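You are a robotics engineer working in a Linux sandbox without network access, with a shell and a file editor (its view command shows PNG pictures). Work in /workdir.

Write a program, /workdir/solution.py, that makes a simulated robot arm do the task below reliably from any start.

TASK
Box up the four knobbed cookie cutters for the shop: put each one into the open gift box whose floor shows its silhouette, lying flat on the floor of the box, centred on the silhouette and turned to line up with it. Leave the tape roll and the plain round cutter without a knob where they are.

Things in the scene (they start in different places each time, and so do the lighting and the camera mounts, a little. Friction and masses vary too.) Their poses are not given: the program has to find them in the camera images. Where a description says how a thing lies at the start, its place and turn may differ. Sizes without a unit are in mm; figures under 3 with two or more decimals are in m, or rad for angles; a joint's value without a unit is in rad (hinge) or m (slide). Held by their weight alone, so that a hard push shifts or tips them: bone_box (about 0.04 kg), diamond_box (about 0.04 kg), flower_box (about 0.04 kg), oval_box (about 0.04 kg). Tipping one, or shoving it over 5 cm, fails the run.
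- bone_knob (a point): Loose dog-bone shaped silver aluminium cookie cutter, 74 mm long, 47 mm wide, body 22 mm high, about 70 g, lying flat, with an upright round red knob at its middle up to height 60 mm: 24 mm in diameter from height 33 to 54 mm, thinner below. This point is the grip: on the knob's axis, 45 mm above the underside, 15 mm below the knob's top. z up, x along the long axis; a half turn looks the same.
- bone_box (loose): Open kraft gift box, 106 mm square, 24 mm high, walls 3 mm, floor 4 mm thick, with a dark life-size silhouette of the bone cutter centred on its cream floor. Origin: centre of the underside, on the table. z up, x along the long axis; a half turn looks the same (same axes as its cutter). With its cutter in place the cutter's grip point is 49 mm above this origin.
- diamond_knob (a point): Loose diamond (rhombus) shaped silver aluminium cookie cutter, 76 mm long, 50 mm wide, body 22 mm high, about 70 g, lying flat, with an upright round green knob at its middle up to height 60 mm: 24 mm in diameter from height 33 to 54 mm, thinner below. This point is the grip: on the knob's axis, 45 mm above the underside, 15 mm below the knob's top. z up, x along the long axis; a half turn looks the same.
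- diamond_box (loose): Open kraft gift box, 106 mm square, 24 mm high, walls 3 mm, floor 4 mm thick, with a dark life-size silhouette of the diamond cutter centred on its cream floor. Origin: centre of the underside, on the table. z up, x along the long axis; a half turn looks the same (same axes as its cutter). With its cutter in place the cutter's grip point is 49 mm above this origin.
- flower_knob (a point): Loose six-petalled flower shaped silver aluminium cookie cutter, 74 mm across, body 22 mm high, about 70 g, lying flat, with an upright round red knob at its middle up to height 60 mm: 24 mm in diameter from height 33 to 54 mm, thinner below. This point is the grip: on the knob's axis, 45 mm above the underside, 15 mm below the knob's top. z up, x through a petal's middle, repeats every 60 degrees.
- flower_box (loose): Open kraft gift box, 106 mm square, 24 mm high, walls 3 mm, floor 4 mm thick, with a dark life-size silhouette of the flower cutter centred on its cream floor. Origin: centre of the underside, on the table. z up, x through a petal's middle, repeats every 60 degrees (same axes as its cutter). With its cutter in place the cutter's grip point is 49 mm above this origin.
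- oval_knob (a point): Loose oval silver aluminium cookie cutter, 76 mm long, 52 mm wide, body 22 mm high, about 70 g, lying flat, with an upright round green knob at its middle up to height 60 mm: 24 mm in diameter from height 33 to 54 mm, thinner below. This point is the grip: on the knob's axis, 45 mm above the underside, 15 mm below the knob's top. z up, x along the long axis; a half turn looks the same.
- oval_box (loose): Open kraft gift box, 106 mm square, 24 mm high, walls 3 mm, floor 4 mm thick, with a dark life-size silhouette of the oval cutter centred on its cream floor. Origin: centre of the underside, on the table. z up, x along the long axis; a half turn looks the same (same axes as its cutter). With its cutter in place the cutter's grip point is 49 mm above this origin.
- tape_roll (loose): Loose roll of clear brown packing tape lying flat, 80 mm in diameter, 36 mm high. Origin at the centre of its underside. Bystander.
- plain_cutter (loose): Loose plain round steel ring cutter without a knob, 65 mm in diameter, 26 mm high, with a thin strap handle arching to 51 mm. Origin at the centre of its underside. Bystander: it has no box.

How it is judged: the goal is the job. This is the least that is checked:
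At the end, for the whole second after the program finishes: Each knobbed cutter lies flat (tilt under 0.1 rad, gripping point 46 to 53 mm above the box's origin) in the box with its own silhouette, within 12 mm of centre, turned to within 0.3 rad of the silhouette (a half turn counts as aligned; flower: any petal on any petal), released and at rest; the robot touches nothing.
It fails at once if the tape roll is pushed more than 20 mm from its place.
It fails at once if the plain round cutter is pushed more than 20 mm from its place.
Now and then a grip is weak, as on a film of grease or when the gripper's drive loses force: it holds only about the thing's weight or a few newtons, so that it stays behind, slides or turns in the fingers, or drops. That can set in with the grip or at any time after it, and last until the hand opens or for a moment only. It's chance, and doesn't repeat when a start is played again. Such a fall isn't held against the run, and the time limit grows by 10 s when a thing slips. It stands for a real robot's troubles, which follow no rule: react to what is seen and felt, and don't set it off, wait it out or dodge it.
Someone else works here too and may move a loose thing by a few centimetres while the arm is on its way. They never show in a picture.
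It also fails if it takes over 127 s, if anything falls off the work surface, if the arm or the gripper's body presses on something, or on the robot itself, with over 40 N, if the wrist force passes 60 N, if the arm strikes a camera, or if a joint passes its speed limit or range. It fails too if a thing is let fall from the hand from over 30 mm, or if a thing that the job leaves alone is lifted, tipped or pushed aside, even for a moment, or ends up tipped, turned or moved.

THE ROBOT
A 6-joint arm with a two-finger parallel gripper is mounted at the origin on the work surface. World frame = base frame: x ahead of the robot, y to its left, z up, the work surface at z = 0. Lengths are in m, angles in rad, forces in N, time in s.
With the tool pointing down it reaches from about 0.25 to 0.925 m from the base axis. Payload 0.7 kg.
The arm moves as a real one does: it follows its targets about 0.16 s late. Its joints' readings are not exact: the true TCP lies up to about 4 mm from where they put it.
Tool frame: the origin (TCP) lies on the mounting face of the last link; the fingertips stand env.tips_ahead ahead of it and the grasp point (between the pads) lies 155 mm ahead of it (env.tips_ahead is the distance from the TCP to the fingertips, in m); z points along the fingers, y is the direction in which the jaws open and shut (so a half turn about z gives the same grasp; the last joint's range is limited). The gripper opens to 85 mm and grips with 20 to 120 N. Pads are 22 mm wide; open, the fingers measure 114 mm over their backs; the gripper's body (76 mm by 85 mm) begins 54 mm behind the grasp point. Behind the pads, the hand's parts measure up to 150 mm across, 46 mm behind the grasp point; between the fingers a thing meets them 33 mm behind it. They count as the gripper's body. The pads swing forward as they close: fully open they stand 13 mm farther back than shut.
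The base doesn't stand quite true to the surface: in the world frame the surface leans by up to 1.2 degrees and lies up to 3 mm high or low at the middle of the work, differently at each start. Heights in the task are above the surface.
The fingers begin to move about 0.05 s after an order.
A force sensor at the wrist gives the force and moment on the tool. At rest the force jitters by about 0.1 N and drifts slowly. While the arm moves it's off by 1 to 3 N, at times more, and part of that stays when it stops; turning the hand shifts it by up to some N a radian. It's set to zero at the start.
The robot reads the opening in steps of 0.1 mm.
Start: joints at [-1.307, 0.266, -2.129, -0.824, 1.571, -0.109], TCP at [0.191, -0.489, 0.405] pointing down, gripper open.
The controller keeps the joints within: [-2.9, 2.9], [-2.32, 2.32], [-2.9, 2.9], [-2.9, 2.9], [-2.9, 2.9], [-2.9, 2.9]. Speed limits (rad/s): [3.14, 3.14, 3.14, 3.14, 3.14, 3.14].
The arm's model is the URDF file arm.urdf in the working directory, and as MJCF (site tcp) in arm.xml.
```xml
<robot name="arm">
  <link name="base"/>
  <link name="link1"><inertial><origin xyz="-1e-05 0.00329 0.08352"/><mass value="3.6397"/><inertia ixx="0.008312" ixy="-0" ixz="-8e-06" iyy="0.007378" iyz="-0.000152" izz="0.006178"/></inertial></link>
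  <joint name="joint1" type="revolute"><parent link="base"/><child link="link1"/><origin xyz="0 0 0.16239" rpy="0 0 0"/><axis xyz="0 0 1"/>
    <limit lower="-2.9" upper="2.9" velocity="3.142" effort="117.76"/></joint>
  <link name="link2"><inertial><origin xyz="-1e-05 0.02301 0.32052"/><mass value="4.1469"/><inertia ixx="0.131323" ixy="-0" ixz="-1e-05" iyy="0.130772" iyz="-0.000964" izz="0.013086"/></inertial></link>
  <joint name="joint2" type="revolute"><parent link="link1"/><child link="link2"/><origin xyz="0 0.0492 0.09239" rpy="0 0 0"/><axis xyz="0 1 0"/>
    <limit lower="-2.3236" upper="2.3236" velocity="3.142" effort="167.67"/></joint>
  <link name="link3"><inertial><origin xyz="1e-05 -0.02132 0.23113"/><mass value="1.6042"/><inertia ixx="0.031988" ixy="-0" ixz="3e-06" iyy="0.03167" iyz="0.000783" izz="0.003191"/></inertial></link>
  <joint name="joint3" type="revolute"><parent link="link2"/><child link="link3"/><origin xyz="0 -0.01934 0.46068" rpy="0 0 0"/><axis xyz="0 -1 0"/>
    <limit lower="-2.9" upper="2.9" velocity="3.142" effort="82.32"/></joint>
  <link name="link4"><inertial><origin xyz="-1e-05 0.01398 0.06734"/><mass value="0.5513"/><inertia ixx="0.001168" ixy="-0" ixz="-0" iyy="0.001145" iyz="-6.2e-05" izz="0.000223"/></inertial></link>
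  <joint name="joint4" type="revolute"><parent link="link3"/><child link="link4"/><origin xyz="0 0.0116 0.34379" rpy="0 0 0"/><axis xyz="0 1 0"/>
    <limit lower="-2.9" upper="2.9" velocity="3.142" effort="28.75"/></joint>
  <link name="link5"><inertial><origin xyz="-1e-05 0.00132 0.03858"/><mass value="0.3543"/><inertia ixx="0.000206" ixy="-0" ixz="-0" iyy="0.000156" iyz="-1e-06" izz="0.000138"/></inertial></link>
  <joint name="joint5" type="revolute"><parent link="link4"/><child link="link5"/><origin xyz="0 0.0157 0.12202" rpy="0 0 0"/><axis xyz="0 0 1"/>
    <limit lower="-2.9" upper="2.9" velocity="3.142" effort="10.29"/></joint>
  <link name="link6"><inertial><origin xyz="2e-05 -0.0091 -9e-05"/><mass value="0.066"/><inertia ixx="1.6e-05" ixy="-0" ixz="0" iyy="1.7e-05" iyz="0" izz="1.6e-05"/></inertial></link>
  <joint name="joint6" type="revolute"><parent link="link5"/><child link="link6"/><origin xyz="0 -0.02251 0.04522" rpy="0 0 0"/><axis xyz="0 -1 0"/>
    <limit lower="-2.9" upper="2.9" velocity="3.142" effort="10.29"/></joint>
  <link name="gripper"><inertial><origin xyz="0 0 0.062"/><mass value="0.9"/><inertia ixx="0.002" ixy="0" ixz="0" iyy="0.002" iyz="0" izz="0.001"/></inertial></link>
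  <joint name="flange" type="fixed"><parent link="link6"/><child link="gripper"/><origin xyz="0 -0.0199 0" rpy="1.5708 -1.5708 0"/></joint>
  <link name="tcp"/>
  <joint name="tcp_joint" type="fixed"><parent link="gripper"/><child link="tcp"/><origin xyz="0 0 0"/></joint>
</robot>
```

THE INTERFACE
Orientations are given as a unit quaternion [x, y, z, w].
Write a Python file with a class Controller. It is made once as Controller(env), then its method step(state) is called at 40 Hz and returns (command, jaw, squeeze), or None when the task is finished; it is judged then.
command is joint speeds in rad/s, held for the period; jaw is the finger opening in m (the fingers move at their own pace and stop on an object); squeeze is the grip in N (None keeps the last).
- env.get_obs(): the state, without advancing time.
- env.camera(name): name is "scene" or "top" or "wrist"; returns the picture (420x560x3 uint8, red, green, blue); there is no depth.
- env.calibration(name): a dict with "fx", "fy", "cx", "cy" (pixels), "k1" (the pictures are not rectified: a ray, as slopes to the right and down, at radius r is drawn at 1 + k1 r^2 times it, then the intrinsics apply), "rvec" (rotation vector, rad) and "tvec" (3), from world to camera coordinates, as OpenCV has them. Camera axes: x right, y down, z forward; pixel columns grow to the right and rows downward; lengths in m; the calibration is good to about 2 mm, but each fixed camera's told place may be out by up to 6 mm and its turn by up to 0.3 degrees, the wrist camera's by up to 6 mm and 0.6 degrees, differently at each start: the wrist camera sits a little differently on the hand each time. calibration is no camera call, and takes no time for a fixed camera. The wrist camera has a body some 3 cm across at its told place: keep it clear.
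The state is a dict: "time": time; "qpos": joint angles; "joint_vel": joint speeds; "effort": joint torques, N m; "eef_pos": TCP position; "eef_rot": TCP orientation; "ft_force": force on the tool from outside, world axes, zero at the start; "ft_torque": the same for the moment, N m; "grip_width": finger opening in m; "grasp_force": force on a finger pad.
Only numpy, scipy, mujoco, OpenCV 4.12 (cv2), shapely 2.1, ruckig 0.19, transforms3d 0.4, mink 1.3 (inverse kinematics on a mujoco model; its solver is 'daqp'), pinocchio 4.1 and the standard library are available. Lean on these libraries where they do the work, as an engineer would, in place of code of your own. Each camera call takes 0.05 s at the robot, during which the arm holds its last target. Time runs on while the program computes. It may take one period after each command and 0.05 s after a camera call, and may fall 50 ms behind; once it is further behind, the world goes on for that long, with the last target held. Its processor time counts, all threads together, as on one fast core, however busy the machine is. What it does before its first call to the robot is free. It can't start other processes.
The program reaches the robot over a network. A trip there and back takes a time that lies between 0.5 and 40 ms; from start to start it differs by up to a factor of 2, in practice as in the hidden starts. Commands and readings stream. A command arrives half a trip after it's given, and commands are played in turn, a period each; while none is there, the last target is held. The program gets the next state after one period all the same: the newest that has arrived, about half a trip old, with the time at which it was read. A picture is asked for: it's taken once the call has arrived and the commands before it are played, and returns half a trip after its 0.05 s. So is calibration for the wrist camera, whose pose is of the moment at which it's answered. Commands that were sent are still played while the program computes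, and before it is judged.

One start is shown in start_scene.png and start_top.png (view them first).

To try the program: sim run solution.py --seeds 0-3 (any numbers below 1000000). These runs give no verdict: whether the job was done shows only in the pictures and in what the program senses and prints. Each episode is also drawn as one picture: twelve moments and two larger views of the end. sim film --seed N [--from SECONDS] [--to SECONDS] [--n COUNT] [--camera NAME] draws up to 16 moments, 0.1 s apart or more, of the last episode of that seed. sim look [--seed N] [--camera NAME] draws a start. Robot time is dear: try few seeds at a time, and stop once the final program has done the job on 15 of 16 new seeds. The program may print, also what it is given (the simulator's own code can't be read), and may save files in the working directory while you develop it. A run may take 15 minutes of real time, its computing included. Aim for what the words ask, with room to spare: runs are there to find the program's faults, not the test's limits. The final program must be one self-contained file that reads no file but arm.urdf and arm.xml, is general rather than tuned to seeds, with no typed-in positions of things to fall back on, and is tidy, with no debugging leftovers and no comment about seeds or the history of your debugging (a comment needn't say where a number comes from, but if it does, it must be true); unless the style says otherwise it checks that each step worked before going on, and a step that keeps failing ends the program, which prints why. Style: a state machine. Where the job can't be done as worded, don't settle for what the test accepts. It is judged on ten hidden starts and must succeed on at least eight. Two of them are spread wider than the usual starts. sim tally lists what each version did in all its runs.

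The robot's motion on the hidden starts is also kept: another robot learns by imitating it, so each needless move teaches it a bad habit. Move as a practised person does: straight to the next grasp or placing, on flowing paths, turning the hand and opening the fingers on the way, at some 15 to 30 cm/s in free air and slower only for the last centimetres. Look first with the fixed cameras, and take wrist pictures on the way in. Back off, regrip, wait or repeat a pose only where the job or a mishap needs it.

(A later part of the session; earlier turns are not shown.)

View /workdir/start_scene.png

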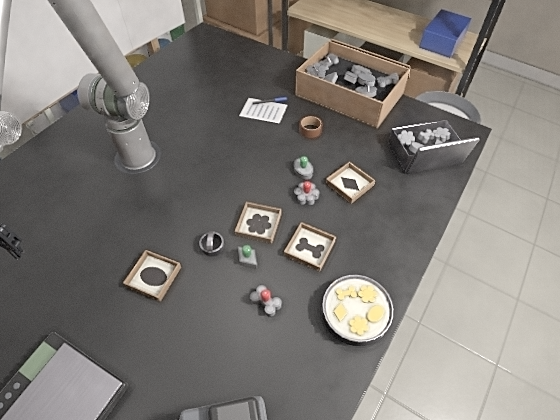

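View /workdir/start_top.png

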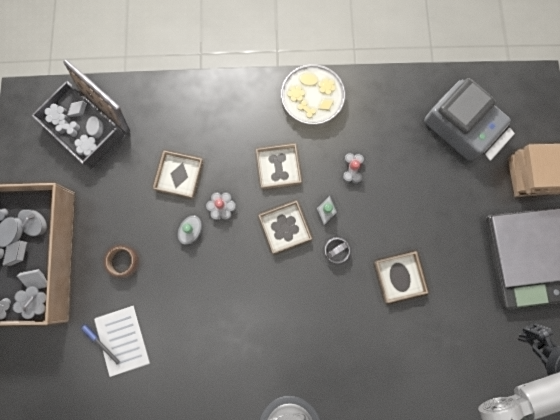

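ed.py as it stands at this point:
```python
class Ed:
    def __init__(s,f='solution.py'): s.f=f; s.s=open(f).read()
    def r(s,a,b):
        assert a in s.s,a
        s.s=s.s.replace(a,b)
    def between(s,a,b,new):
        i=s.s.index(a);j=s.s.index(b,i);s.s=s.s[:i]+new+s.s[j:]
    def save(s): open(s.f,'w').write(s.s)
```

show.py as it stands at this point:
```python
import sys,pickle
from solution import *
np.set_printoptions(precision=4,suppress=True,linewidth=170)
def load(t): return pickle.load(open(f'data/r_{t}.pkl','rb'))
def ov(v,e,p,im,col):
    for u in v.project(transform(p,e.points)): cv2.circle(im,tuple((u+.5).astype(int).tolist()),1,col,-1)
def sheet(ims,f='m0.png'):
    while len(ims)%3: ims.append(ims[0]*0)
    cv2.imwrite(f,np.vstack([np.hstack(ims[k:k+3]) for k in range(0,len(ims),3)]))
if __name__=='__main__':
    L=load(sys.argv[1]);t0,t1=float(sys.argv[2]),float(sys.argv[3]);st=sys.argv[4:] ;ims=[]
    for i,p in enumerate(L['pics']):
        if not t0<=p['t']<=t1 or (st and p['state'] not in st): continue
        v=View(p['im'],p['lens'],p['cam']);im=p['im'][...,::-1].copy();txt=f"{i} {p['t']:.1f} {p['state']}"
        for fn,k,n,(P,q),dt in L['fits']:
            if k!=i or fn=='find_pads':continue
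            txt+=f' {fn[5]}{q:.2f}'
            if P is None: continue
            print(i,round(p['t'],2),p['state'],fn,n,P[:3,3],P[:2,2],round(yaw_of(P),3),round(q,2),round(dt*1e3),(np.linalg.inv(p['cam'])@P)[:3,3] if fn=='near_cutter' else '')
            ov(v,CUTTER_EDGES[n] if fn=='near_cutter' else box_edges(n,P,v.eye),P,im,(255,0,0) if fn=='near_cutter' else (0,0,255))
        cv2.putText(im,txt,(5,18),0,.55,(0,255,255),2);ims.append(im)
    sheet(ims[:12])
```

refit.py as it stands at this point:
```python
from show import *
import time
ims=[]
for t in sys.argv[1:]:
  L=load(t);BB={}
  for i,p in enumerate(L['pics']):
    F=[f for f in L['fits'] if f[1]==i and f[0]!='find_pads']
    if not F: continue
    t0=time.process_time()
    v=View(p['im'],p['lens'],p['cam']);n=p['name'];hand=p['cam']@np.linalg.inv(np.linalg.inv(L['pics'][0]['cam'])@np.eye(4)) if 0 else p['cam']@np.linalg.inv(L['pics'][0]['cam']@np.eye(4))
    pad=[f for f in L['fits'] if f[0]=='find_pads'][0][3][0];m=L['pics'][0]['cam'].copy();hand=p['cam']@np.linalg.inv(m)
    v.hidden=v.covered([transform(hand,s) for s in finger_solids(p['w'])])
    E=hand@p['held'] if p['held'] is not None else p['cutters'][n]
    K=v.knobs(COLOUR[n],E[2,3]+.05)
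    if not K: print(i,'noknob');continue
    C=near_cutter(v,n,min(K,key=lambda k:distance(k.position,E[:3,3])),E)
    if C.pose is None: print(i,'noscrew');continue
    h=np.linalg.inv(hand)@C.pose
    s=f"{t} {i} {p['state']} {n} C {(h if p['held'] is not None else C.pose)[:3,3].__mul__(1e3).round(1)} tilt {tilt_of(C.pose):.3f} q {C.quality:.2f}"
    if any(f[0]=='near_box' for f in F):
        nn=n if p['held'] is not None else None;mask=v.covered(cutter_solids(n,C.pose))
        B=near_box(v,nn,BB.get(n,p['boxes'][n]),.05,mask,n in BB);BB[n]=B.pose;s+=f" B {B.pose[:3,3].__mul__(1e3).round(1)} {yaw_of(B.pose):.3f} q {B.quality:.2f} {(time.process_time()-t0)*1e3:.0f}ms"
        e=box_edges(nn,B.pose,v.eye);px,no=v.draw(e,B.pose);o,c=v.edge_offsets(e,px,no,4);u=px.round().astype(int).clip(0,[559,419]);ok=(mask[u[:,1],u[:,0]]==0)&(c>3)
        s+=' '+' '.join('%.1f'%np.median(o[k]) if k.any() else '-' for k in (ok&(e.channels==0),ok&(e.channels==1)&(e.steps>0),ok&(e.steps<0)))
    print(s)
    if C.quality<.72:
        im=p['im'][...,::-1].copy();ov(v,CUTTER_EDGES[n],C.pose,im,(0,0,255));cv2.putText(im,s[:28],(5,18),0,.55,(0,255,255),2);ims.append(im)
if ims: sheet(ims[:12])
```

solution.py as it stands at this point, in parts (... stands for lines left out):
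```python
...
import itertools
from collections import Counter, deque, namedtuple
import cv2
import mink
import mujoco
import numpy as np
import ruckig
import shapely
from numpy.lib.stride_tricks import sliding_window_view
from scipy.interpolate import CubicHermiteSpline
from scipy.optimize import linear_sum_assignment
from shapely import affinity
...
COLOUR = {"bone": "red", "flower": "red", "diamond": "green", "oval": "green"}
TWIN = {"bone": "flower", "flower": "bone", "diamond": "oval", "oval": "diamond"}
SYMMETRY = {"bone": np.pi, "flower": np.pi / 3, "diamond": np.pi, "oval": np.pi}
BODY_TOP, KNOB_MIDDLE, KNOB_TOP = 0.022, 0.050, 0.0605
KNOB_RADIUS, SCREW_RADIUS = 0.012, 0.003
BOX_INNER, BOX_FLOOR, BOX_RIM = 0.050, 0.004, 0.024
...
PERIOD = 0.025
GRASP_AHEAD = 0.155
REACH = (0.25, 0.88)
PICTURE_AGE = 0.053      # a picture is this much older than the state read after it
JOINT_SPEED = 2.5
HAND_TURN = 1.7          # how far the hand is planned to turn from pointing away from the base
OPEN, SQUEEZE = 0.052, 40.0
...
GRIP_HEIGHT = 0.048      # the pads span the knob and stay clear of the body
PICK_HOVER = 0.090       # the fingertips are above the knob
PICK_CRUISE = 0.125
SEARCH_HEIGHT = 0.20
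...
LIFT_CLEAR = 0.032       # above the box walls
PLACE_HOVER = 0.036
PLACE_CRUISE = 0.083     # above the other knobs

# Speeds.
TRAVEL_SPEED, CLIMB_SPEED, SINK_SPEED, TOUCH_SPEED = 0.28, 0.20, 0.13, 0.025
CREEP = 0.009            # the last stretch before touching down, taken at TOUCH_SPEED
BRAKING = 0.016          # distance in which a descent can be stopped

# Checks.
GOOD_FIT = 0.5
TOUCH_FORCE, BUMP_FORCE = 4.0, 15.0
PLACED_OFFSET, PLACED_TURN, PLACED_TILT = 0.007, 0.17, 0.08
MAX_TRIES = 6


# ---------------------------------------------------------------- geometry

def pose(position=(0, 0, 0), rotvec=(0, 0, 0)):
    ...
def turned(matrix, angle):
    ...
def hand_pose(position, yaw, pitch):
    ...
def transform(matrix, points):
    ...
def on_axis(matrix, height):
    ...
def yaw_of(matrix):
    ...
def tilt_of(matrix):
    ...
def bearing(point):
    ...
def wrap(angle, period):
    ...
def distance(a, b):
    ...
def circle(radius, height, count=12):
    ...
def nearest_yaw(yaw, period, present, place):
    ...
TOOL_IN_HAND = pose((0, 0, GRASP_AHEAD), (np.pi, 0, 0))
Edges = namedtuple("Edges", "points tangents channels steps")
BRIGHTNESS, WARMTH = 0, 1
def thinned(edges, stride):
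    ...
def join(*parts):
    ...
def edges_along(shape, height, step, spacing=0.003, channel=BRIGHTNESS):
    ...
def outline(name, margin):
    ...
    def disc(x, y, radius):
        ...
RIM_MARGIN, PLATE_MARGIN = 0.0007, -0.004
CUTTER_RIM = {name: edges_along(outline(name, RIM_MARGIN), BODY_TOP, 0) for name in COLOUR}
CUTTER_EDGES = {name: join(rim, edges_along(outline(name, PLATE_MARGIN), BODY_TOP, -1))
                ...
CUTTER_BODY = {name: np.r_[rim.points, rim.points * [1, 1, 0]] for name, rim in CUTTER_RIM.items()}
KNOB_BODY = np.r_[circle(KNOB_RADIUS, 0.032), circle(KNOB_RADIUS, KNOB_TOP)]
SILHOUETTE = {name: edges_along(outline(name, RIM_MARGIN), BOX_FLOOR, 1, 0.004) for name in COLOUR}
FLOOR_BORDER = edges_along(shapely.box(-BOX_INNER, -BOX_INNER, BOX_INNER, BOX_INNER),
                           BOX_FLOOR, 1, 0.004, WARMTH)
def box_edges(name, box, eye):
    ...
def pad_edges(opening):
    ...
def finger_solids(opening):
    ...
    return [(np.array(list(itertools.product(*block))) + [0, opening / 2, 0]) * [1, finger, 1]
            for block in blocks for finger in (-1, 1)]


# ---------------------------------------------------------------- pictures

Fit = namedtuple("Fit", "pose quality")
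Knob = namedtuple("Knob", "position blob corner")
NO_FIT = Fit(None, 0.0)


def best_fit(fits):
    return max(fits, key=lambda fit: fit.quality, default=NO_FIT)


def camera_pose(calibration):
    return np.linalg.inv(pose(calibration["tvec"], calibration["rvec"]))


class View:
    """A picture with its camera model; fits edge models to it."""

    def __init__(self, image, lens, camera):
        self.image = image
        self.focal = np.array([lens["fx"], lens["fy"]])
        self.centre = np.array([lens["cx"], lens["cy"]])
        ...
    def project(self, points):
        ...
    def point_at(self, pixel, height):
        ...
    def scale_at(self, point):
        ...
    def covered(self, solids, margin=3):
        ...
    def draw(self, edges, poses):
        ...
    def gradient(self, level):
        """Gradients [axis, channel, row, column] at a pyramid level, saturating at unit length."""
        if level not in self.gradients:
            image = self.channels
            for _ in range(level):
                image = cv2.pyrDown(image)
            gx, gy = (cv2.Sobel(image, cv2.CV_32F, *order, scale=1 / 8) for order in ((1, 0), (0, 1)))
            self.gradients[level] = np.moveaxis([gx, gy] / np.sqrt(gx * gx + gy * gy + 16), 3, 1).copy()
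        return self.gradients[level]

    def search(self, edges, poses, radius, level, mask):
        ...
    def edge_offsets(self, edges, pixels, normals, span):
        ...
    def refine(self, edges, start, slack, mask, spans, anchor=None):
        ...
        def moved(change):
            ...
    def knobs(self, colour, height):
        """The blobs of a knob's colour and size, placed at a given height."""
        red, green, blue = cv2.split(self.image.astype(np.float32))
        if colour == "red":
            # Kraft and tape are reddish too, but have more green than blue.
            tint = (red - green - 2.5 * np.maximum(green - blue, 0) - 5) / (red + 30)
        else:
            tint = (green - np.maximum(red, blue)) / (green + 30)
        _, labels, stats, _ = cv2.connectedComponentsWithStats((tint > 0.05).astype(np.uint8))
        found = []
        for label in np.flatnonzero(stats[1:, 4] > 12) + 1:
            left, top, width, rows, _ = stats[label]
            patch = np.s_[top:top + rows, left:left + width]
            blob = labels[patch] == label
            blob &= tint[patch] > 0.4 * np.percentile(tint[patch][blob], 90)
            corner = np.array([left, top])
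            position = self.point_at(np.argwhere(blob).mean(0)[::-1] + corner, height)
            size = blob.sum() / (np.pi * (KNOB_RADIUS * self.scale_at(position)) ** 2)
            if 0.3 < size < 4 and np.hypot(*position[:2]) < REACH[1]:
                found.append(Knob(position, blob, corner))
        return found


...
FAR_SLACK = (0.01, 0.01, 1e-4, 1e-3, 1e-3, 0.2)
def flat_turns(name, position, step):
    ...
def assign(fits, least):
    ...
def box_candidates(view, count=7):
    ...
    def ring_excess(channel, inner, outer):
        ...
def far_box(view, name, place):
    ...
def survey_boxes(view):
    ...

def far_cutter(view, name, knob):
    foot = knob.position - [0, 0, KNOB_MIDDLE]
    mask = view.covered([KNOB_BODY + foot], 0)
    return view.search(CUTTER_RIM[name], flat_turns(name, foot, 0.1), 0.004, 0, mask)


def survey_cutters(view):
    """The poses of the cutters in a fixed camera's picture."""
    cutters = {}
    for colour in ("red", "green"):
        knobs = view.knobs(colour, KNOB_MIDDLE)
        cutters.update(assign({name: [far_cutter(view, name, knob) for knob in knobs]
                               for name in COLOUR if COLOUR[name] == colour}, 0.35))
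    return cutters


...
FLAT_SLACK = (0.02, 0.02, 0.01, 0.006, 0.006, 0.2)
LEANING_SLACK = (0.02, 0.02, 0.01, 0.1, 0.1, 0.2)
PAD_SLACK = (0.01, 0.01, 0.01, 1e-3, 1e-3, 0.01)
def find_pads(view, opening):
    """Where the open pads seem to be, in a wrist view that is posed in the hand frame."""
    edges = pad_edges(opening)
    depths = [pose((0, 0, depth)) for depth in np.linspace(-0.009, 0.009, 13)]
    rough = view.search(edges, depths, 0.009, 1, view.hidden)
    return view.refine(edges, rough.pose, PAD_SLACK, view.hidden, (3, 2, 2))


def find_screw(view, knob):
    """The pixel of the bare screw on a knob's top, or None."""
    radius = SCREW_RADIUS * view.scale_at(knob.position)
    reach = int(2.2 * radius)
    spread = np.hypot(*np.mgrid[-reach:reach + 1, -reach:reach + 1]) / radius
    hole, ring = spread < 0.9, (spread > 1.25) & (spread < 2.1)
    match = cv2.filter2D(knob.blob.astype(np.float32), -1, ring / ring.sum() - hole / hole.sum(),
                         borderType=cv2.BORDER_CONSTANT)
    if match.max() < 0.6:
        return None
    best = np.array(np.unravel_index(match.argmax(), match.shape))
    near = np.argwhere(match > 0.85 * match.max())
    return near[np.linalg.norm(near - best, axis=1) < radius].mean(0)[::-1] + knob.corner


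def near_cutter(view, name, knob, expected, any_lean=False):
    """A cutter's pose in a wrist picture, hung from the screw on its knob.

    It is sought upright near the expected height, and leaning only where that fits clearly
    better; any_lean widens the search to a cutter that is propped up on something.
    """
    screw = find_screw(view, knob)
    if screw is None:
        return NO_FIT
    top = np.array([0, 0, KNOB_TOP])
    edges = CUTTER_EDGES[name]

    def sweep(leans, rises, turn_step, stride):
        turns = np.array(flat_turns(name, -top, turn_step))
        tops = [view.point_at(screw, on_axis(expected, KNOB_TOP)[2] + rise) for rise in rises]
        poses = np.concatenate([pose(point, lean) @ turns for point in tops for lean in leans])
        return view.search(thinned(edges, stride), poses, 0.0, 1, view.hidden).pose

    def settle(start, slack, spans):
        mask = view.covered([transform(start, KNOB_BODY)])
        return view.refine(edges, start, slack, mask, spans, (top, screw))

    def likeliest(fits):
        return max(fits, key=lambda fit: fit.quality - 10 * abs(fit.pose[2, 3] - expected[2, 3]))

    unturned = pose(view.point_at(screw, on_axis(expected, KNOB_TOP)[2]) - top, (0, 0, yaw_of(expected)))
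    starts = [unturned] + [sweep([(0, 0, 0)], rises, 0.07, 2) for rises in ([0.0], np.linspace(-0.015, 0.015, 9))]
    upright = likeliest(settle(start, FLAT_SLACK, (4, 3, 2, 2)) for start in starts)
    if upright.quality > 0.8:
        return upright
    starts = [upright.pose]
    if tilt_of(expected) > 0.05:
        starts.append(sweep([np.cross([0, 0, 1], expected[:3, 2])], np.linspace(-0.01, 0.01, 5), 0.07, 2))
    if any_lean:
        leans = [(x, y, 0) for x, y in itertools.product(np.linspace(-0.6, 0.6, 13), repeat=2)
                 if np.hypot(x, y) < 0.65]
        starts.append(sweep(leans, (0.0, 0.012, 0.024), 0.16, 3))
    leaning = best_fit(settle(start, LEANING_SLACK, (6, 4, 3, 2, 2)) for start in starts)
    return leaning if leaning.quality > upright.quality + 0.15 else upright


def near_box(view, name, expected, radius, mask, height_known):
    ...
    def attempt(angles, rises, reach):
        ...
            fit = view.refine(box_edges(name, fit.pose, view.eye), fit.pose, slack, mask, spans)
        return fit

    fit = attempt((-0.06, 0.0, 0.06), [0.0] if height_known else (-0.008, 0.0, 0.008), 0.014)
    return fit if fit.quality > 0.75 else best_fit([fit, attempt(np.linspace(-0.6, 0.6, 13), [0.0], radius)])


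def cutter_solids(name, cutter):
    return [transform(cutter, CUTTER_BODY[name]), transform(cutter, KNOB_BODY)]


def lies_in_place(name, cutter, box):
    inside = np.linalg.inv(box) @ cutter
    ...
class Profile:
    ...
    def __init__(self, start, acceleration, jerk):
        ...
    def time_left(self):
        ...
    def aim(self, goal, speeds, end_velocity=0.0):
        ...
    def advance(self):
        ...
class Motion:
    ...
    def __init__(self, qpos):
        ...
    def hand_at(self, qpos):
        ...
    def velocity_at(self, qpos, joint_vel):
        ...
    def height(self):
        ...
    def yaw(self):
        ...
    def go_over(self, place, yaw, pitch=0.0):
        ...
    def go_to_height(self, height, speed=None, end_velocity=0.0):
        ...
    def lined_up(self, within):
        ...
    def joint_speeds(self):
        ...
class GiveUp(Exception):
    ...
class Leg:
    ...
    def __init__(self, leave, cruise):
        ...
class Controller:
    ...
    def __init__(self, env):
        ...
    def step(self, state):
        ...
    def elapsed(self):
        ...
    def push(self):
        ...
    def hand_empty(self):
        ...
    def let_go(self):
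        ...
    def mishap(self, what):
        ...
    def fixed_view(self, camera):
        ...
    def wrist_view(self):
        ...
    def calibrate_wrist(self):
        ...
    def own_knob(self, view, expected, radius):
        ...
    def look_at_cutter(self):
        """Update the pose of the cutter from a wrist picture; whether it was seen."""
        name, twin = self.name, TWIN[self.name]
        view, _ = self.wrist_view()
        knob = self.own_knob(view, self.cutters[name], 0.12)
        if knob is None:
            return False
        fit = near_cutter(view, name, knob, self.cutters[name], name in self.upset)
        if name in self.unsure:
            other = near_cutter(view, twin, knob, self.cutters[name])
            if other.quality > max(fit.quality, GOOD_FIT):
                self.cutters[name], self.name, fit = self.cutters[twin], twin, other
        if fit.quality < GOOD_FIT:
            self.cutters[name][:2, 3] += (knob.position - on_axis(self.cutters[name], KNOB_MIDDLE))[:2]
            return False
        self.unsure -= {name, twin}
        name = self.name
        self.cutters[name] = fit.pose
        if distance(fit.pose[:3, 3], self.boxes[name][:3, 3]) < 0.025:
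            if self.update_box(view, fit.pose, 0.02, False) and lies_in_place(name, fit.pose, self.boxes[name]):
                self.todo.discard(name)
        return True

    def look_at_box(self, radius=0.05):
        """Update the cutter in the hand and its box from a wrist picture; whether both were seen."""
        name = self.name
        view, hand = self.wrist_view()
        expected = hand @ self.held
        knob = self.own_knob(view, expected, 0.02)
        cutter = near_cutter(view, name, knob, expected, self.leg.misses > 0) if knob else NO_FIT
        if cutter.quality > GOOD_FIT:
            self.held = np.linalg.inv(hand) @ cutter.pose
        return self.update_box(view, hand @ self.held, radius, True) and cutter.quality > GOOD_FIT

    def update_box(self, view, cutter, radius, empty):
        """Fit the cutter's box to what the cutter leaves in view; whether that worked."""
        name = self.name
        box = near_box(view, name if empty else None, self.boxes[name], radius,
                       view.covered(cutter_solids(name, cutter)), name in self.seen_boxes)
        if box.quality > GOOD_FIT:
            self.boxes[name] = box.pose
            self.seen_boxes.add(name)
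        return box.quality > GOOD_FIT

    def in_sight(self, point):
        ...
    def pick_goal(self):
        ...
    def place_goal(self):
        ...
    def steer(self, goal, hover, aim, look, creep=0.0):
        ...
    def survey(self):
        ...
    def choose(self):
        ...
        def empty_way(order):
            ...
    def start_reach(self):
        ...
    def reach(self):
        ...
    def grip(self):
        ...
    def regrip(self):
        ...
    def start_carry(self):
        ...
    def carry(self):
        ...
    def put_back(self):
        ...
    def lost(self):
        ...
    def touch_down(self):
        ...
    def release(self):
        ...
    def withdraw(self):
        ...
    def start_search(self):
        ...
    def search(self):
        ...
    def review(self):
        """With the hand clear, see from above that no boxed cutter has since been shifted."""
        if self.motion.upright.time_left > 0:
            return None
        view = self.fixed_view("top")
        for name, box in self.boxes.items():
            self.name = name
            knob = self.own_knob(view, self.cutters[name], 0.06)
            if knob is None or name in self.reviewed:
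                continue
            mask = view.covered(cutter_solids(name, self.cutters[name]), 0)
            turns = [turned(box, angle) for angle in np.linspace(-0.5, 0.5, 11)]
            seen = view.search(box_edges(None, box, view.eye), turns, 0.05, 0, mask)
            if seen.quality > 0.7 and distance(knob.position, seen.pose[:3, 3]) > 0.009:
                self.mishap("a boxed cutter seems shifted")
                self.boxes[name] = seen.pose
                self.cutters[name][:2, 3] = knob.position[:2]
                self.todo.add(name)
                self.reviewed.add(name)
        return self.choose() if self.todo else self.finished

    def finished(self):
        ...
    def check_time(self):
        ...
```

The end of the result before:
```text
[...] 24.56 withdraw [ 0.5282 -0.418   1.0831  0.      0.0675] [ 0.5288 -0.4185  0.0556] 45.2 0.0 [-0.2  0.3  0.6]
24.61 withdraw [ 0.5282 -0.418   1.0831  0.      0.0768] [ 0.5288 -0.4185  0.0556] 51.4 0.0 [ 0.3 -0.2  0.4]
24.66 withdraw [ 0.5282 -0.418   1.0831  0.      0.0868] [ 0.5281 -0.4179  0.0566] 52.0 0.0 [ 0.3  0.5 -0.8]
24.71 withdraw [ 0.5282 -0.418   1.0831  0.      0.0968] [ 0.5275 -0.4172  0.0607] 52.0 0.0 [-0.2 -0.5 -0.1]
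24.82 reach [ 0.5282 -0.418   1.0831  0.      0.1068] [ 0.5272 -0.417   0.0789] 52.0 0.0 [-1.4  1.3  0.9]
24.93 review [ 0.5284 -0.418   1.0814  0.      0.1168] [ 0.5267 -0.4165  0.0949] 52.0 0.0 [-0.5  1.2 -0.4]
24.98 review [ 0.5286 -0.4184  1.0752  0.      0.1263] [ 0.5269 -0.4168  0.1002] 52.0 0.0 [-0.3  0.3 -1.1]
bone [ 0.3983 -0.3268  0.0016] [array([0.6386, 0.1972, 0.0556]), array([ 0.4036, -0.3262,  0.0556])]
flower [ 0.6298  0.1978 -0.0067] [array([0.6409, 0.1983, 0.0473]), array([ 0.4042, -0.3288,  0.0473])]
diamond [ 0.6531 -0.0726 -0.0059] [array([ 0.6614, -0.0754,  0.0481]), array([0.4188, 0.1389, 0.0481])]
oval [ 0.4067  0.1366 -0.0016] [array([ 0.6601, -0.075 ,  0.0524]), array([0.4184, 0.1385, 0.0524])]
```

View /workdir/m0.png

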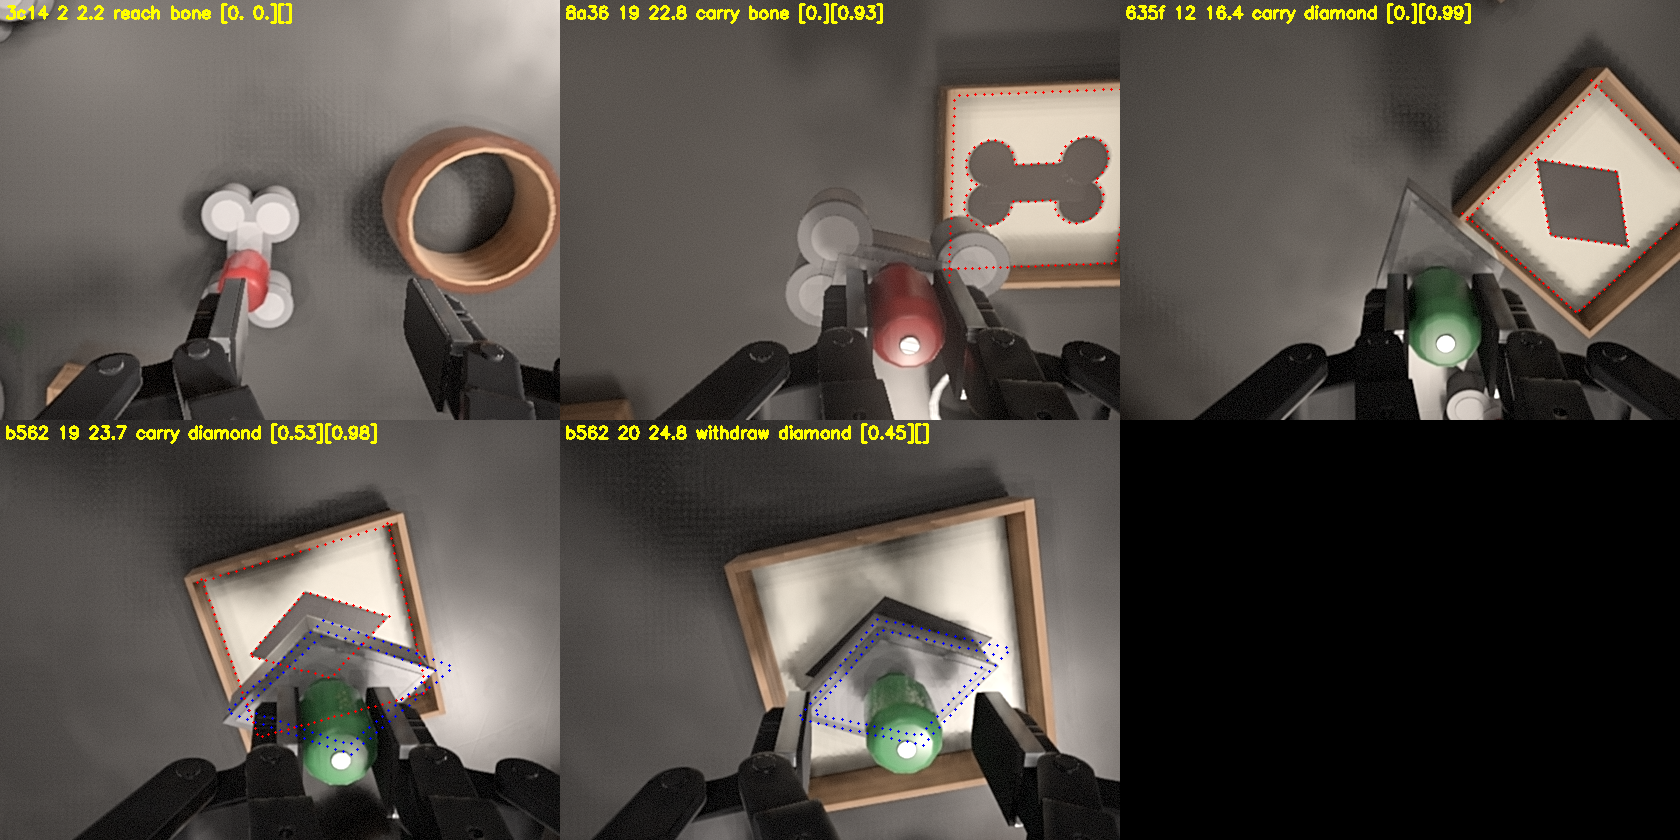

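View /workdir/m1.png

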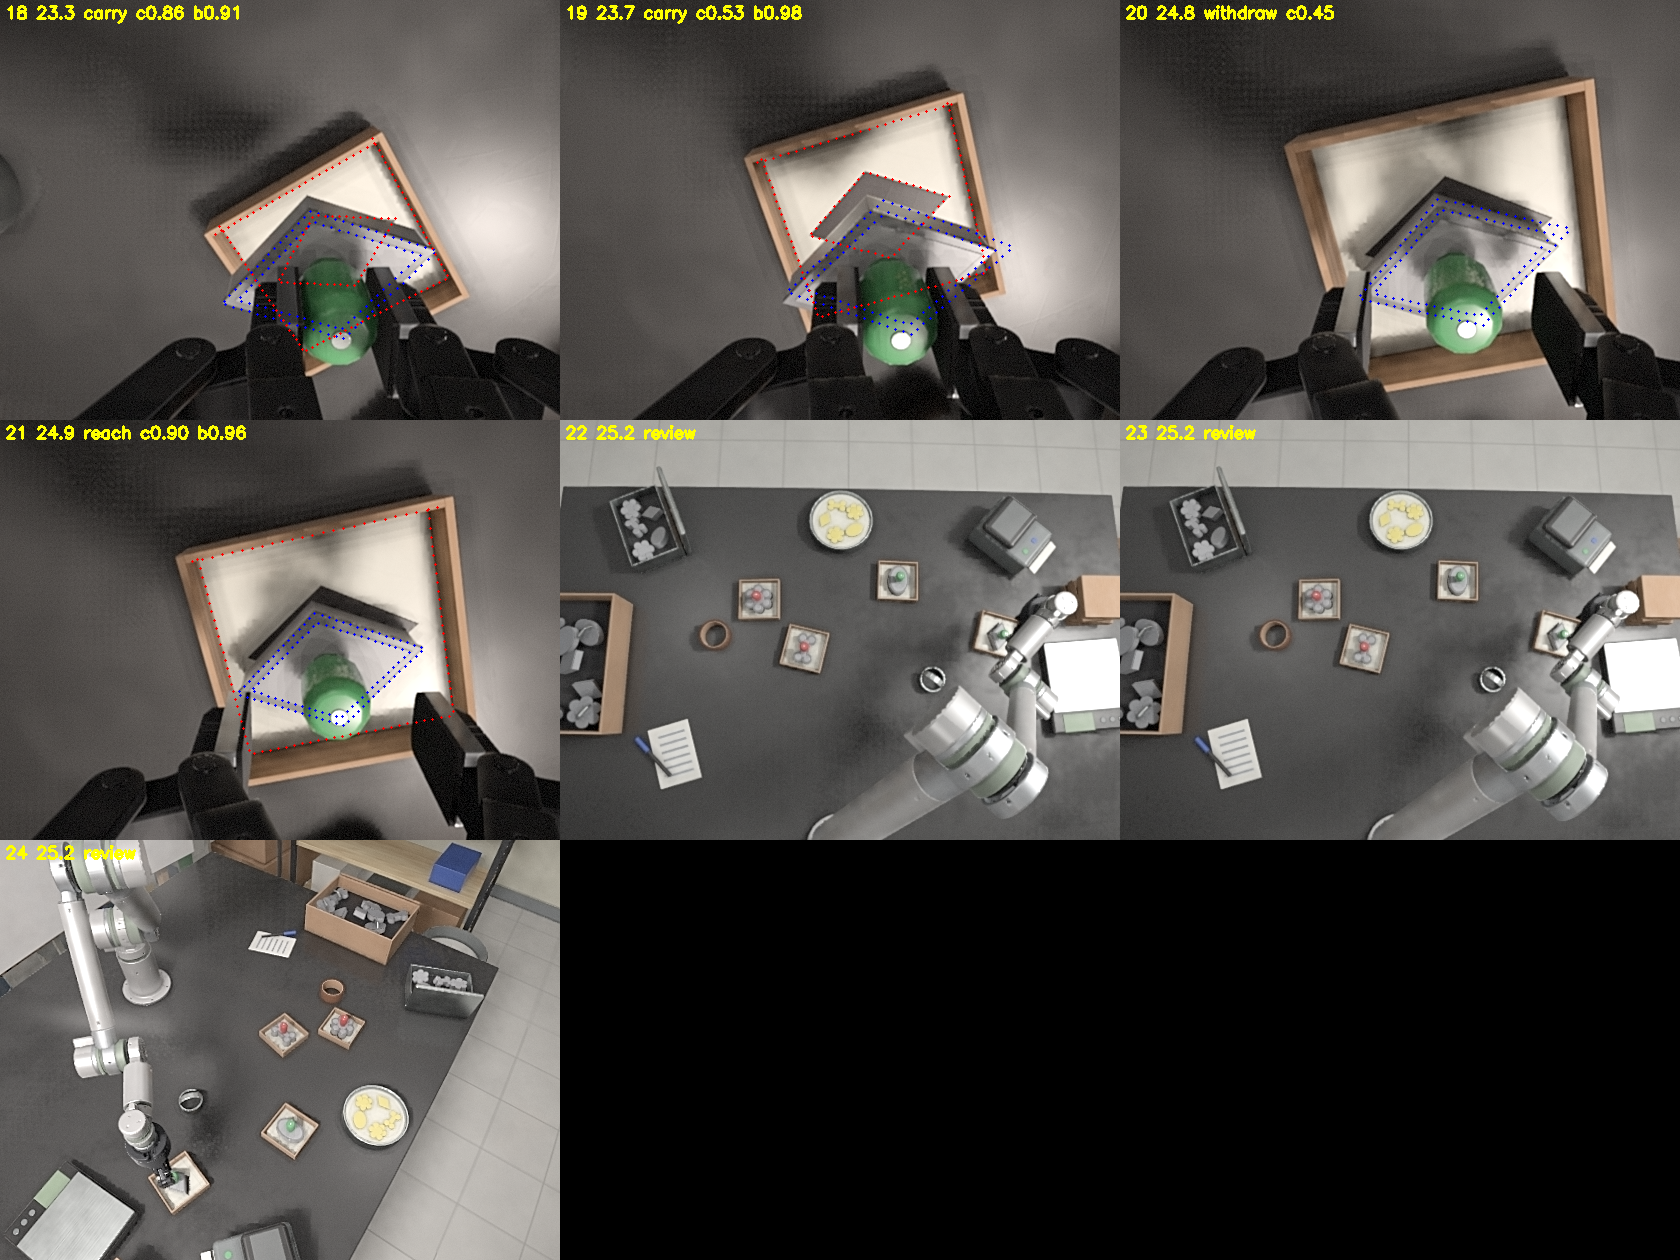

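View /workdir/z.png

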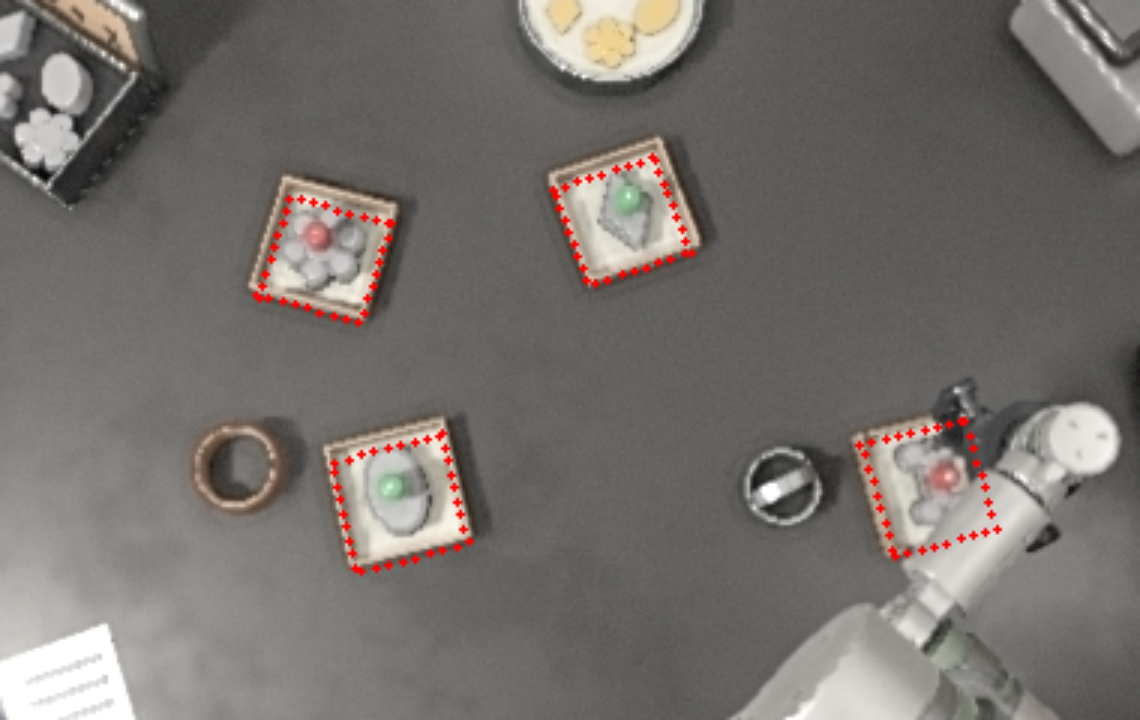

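```bash
cd /workdir; python3 - <<'E'
from ed import *
e=Ed()
e.r('"position blob corner"','"position tint corner"')
e.r("Knob(position, blob, corner)","Knob(position, tint[patch], corner)")
e.between("def find_screw","def near_cutter",'''def find_screw(view, knob):
    """The pixel of the bare screw on a knob's top, a circle where the tint rises outwards; or None."""
    radius = SCREW_RADIUS * view.scale_at(knob.position + [0, 0, KNOB_TOP - KNOB_MIDDLE])
    reach = int(radius) + 3
    down, right = np.mgrid[-reach:reach + 1, -reach:reach + 1]
    spread = np.hypot(down, right)
    ring = np.exp(-(spread - radius) ** 2)
    ring /= ring.sum() * np.maximum(spread, 1)
    gx, gy = unit_gradients(cv2.GaussianBlur(knob.tint, (0, 0), 0.8), 0.01)
    match = sum(cv2.filter2D(slope, -1, ring * outward, borderType=cv2.BORDER_CONSTANT)
                for slope, outward in ((gx, right), (gy, down)))
    if match.max() < 0.55:
        return None
    best = np.array(np.unravel_index(match.argmax(), match.shape))
    near = np.argwhere(match > 0.9 * match.max())
    return near[np.linalg.norm(near - best, axis=1) < radius].mean(0)[::-1] + knob.corner


''')
e.r('''            gx, gy = (cv2.Sobel(image, cv2.CV_32F, *order, scale=1 / 8) for order in ((1, 0), (0, 1)))
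            self.gradients[level] = np.moveaxis([gx, gy] / np.sqrt(gx * gx + gy * gy + 16), 3, 1).copy()
''','''            self.gradients[level] = np.moveaxis(unit_gradients(image, 4.0), 3, 1).copy()
''')
e.r('''Gradients [axis, channel, row, column] at a pyramid level, saturating at unit length.''','''Unit gradients [axis, channel, row, column] at a pyramid level.''')
e.r('''class View:''','''def unit_gradients(image, faint):
    """The x and y gradients, of unit length wherever they are well above faint."""
    gx, gy = (cv2.Sobel(image, cv2.CV_32F, *order, scale=1 / 8) for order in ((1, 0), (0, 1)))
    return np.array([gx, gy]) / np.sqrt(gx * gx + gy * gy + faint ** 2)


class View:''')
e.r("GOOD_FIT = 0.5\n","GOOD_FIT, FAIR_FIT = 0.62, 0.4\n")
e.r('''def cutter_solids''','''def trusted(fit, expected):
    """A good fit is believed; a fair one only if it shows the thing where it was expected."""
    if fit.quality < FAIR_FIT:
        return False
    change = np.linalg.inv(expected) @ fit.pose
    return fit.quality > GOOD_FIT or (np.linalg.norm(change[:3, 3]) < 0.004
                                      and abs(wrap(yaw_of(change), np.pi / 3)) < 0.08)


def cutter_solids''')
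e.r('''        if fit.quality < GOOD_FIT:
            self.cutters[name][:2, 3] += (knob.position - on_axis(self.cutters[name], KNOB_MIDDLE))[:2]
            return False
        self.unsure -= {name, twin}
        name = self.name
        self.cutters[name] = fit.pose
''','''        self.unsure -= {name, twin} if fit.quality > GOOD_FIT else set()
        name = self.name
        if not trusted(fit, self.cutters[name]):
            shift = knob.position - on_axis(self.cutters[name], KNOB_MIDDLE)
            self.cutters[name] = fit.pose if fit.quality > FAIR_FIT else pose(shift) @ self.cutters[name]
            return False
        self.cutters[name] = fit.pose
''')
e.r('''        if cutter.quality > GOOD_FIT:
            self.held''','''        seen = trusted(cutter, expected)
        if seen:
            self.held''')
e.r("True) and cutter.quality > GOOD_FIT","True) and seen")
e.r('''        if box.quality > GOOD_FIT:
            self.boxes[name] = box.pose
            self.seen_boxes.add(name)
        return box.quality > GOOD_FIT
''','''        if not trusted(box, self.boxes[name]):
            return False
        self.boxes[name] = box.pose
        self.seen_boxes.add(name)
        return True
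''')
e.r('''def survey_cutters''','''def far_filled_box(view, expected):
    """A box with its cutter in it, within a few centimetres of where it is expected."""
    edges = box_edges(None, expected, view.eye)
    turns = [turned(expected, angle) for angle in np.linspace(-0.5, 0.5, 11)]
    rough = view.search(thinned(edges, 2), turns, 0.05, 0, view.hidden)
    return view.refine(edges, rough.pose, FAR_SLACK, view.hidden, (2, 2, 2))


def survey_cutters''')
e.between("            mask = view.covered(cutter_solids(name, self.cutters[name]), 0)","                self.mishap(\"a boxed",'''            seen = far_filled_box(view, box)
            if seen.quality > 0.85 and distance(knob.position, seen.pose[:3, 3]) > 0.009:
''')
e.save()
e=Ed('refit.py');e.r("C.quality<.72","C.quality<.68");e.save()
E
python3 refit.py d8da 660e c875 809f 25af 9727 f9b4 3c14 8a36 635f fa24 b562 d9a4 > rf.txt; grep -c . rf.txt; grep -E 'no|q 0.[0-6]' rf.txt
cat > t8.py <<'E'
from show import *
for t in sys.argv[1:]:
    L=load(t);p=[p for p in L['pics'] if p['state']=='review'][0];v=View(p['im'],p['lens'],p['cam']);o=[]
    for n,b in p['boxes'].items():
        K=[k for k in v.knobs(COLOUR[n],p['cutters'][n][2,3]+.05) if distance(k.position,b[:3,3])<.06];F=far_filled_box(v,b)
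        o.append((round(float(F.quality),2),((K[0].position-F.pose[:3,3])[:2]*1e3).round(0).tolist() if K else None))
    print(t,o)
E
python3 t8.py d8da 660e c875 809f 25af 9727 f9b4 3c14 8a36 635f fa24 b562 d9a4
```

```text
245
2 noscrew
8a36 15 carry diamond C [  0.   -0.2 -49. ] tilt 0.006 q 0.64 B [653.1 -73.6  -6.7] 0.285 q 0.94 46ms -0.3 -0.2 -
635f 10 withdraw oval C [641.6 179.1   3.3] tilt 0.011 q 0.96 B [641.  179.1   1.2] 0.314 q 0.65 83ms - -1.5 -
fa24 2 reach bone C [ 555.8 -375.1    2.2] tilt 0.005 q 0.69
d8da [(0.91, [-0.0, 2.0]), (0.45, None), (0.84, [-5.0, 5.0]), (0.88, [-6.0, 3.0])]
660e [(0.96, [1.0, 2.0]), (0.94, [2.0, 3.0]), (0.42, None), (0.95, [2.0, 1.0])]
c875 [(0.88, [1.0, 2.0]), (0.96, [2.0, 3.0]), (0.97, [0.0, 1.0]), (0.53, [3.0, 5.0])]
809f [(0.49, [-2.0, -2.0]), (0.78, [-3.0, 2.0]), (0.91, [4.0, 3.0]), (0.86, [-0.0, -1.0])]
25af [(0.92, [-0.0, 5.0]), (0.93, [3.0, 6.0]), (0.72, [-1.0, 5.0]), (0.43, None)]
9727 [(0.71, [4.0, 0.0]), (0.71, [1.0, 1.0]), (0.66, [1.0, 2.0]), (0.5, [5.0, 6.0])]
f9b4 [(0.97, [3.0, 3.0]), (0.42, [6.0, 10.0]), (0.93, [3.0, -1.0]), (0.92, [-1.0, 1.0])]
3c14 [(0.74, [-4.0, -5.0]), (0.76, [1.0, -6.0]), (0.54, None), (0.83, [-5.0, -3.0])]
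8a36 [(0.43, [1.0, 7.0]), (0.92, [-5.0, 6.0]), (0.96, [-1.0, 7.0]), (0.97, [4.0, 5.0])]
635f [(0.71, [3.0, 4.0]), (0.53, [8.0, 8.0]), (0.74, [-3.0, 3.0]), (0.77, [2.0, 2.0])]
fa24 [(0.89, [3.0, 3.0]), (0.77, [-0.0, -3.0]), (0.52, [-8.0, 1.0]), (0.89, [-1.0, 2.0])]
b562 [(0.96, [-0.0, -7.0]), (0.83, [-0.0, 6.0]), (0.74, [-6.0, -2.0]), (0.97, [2.0, -4.0])]
d9a4 [(0.92, [2.0, 2.0]), (0.94, [3.0, 4.0]), (0.51, None), (0.95, [2.0, 1.0])]
```

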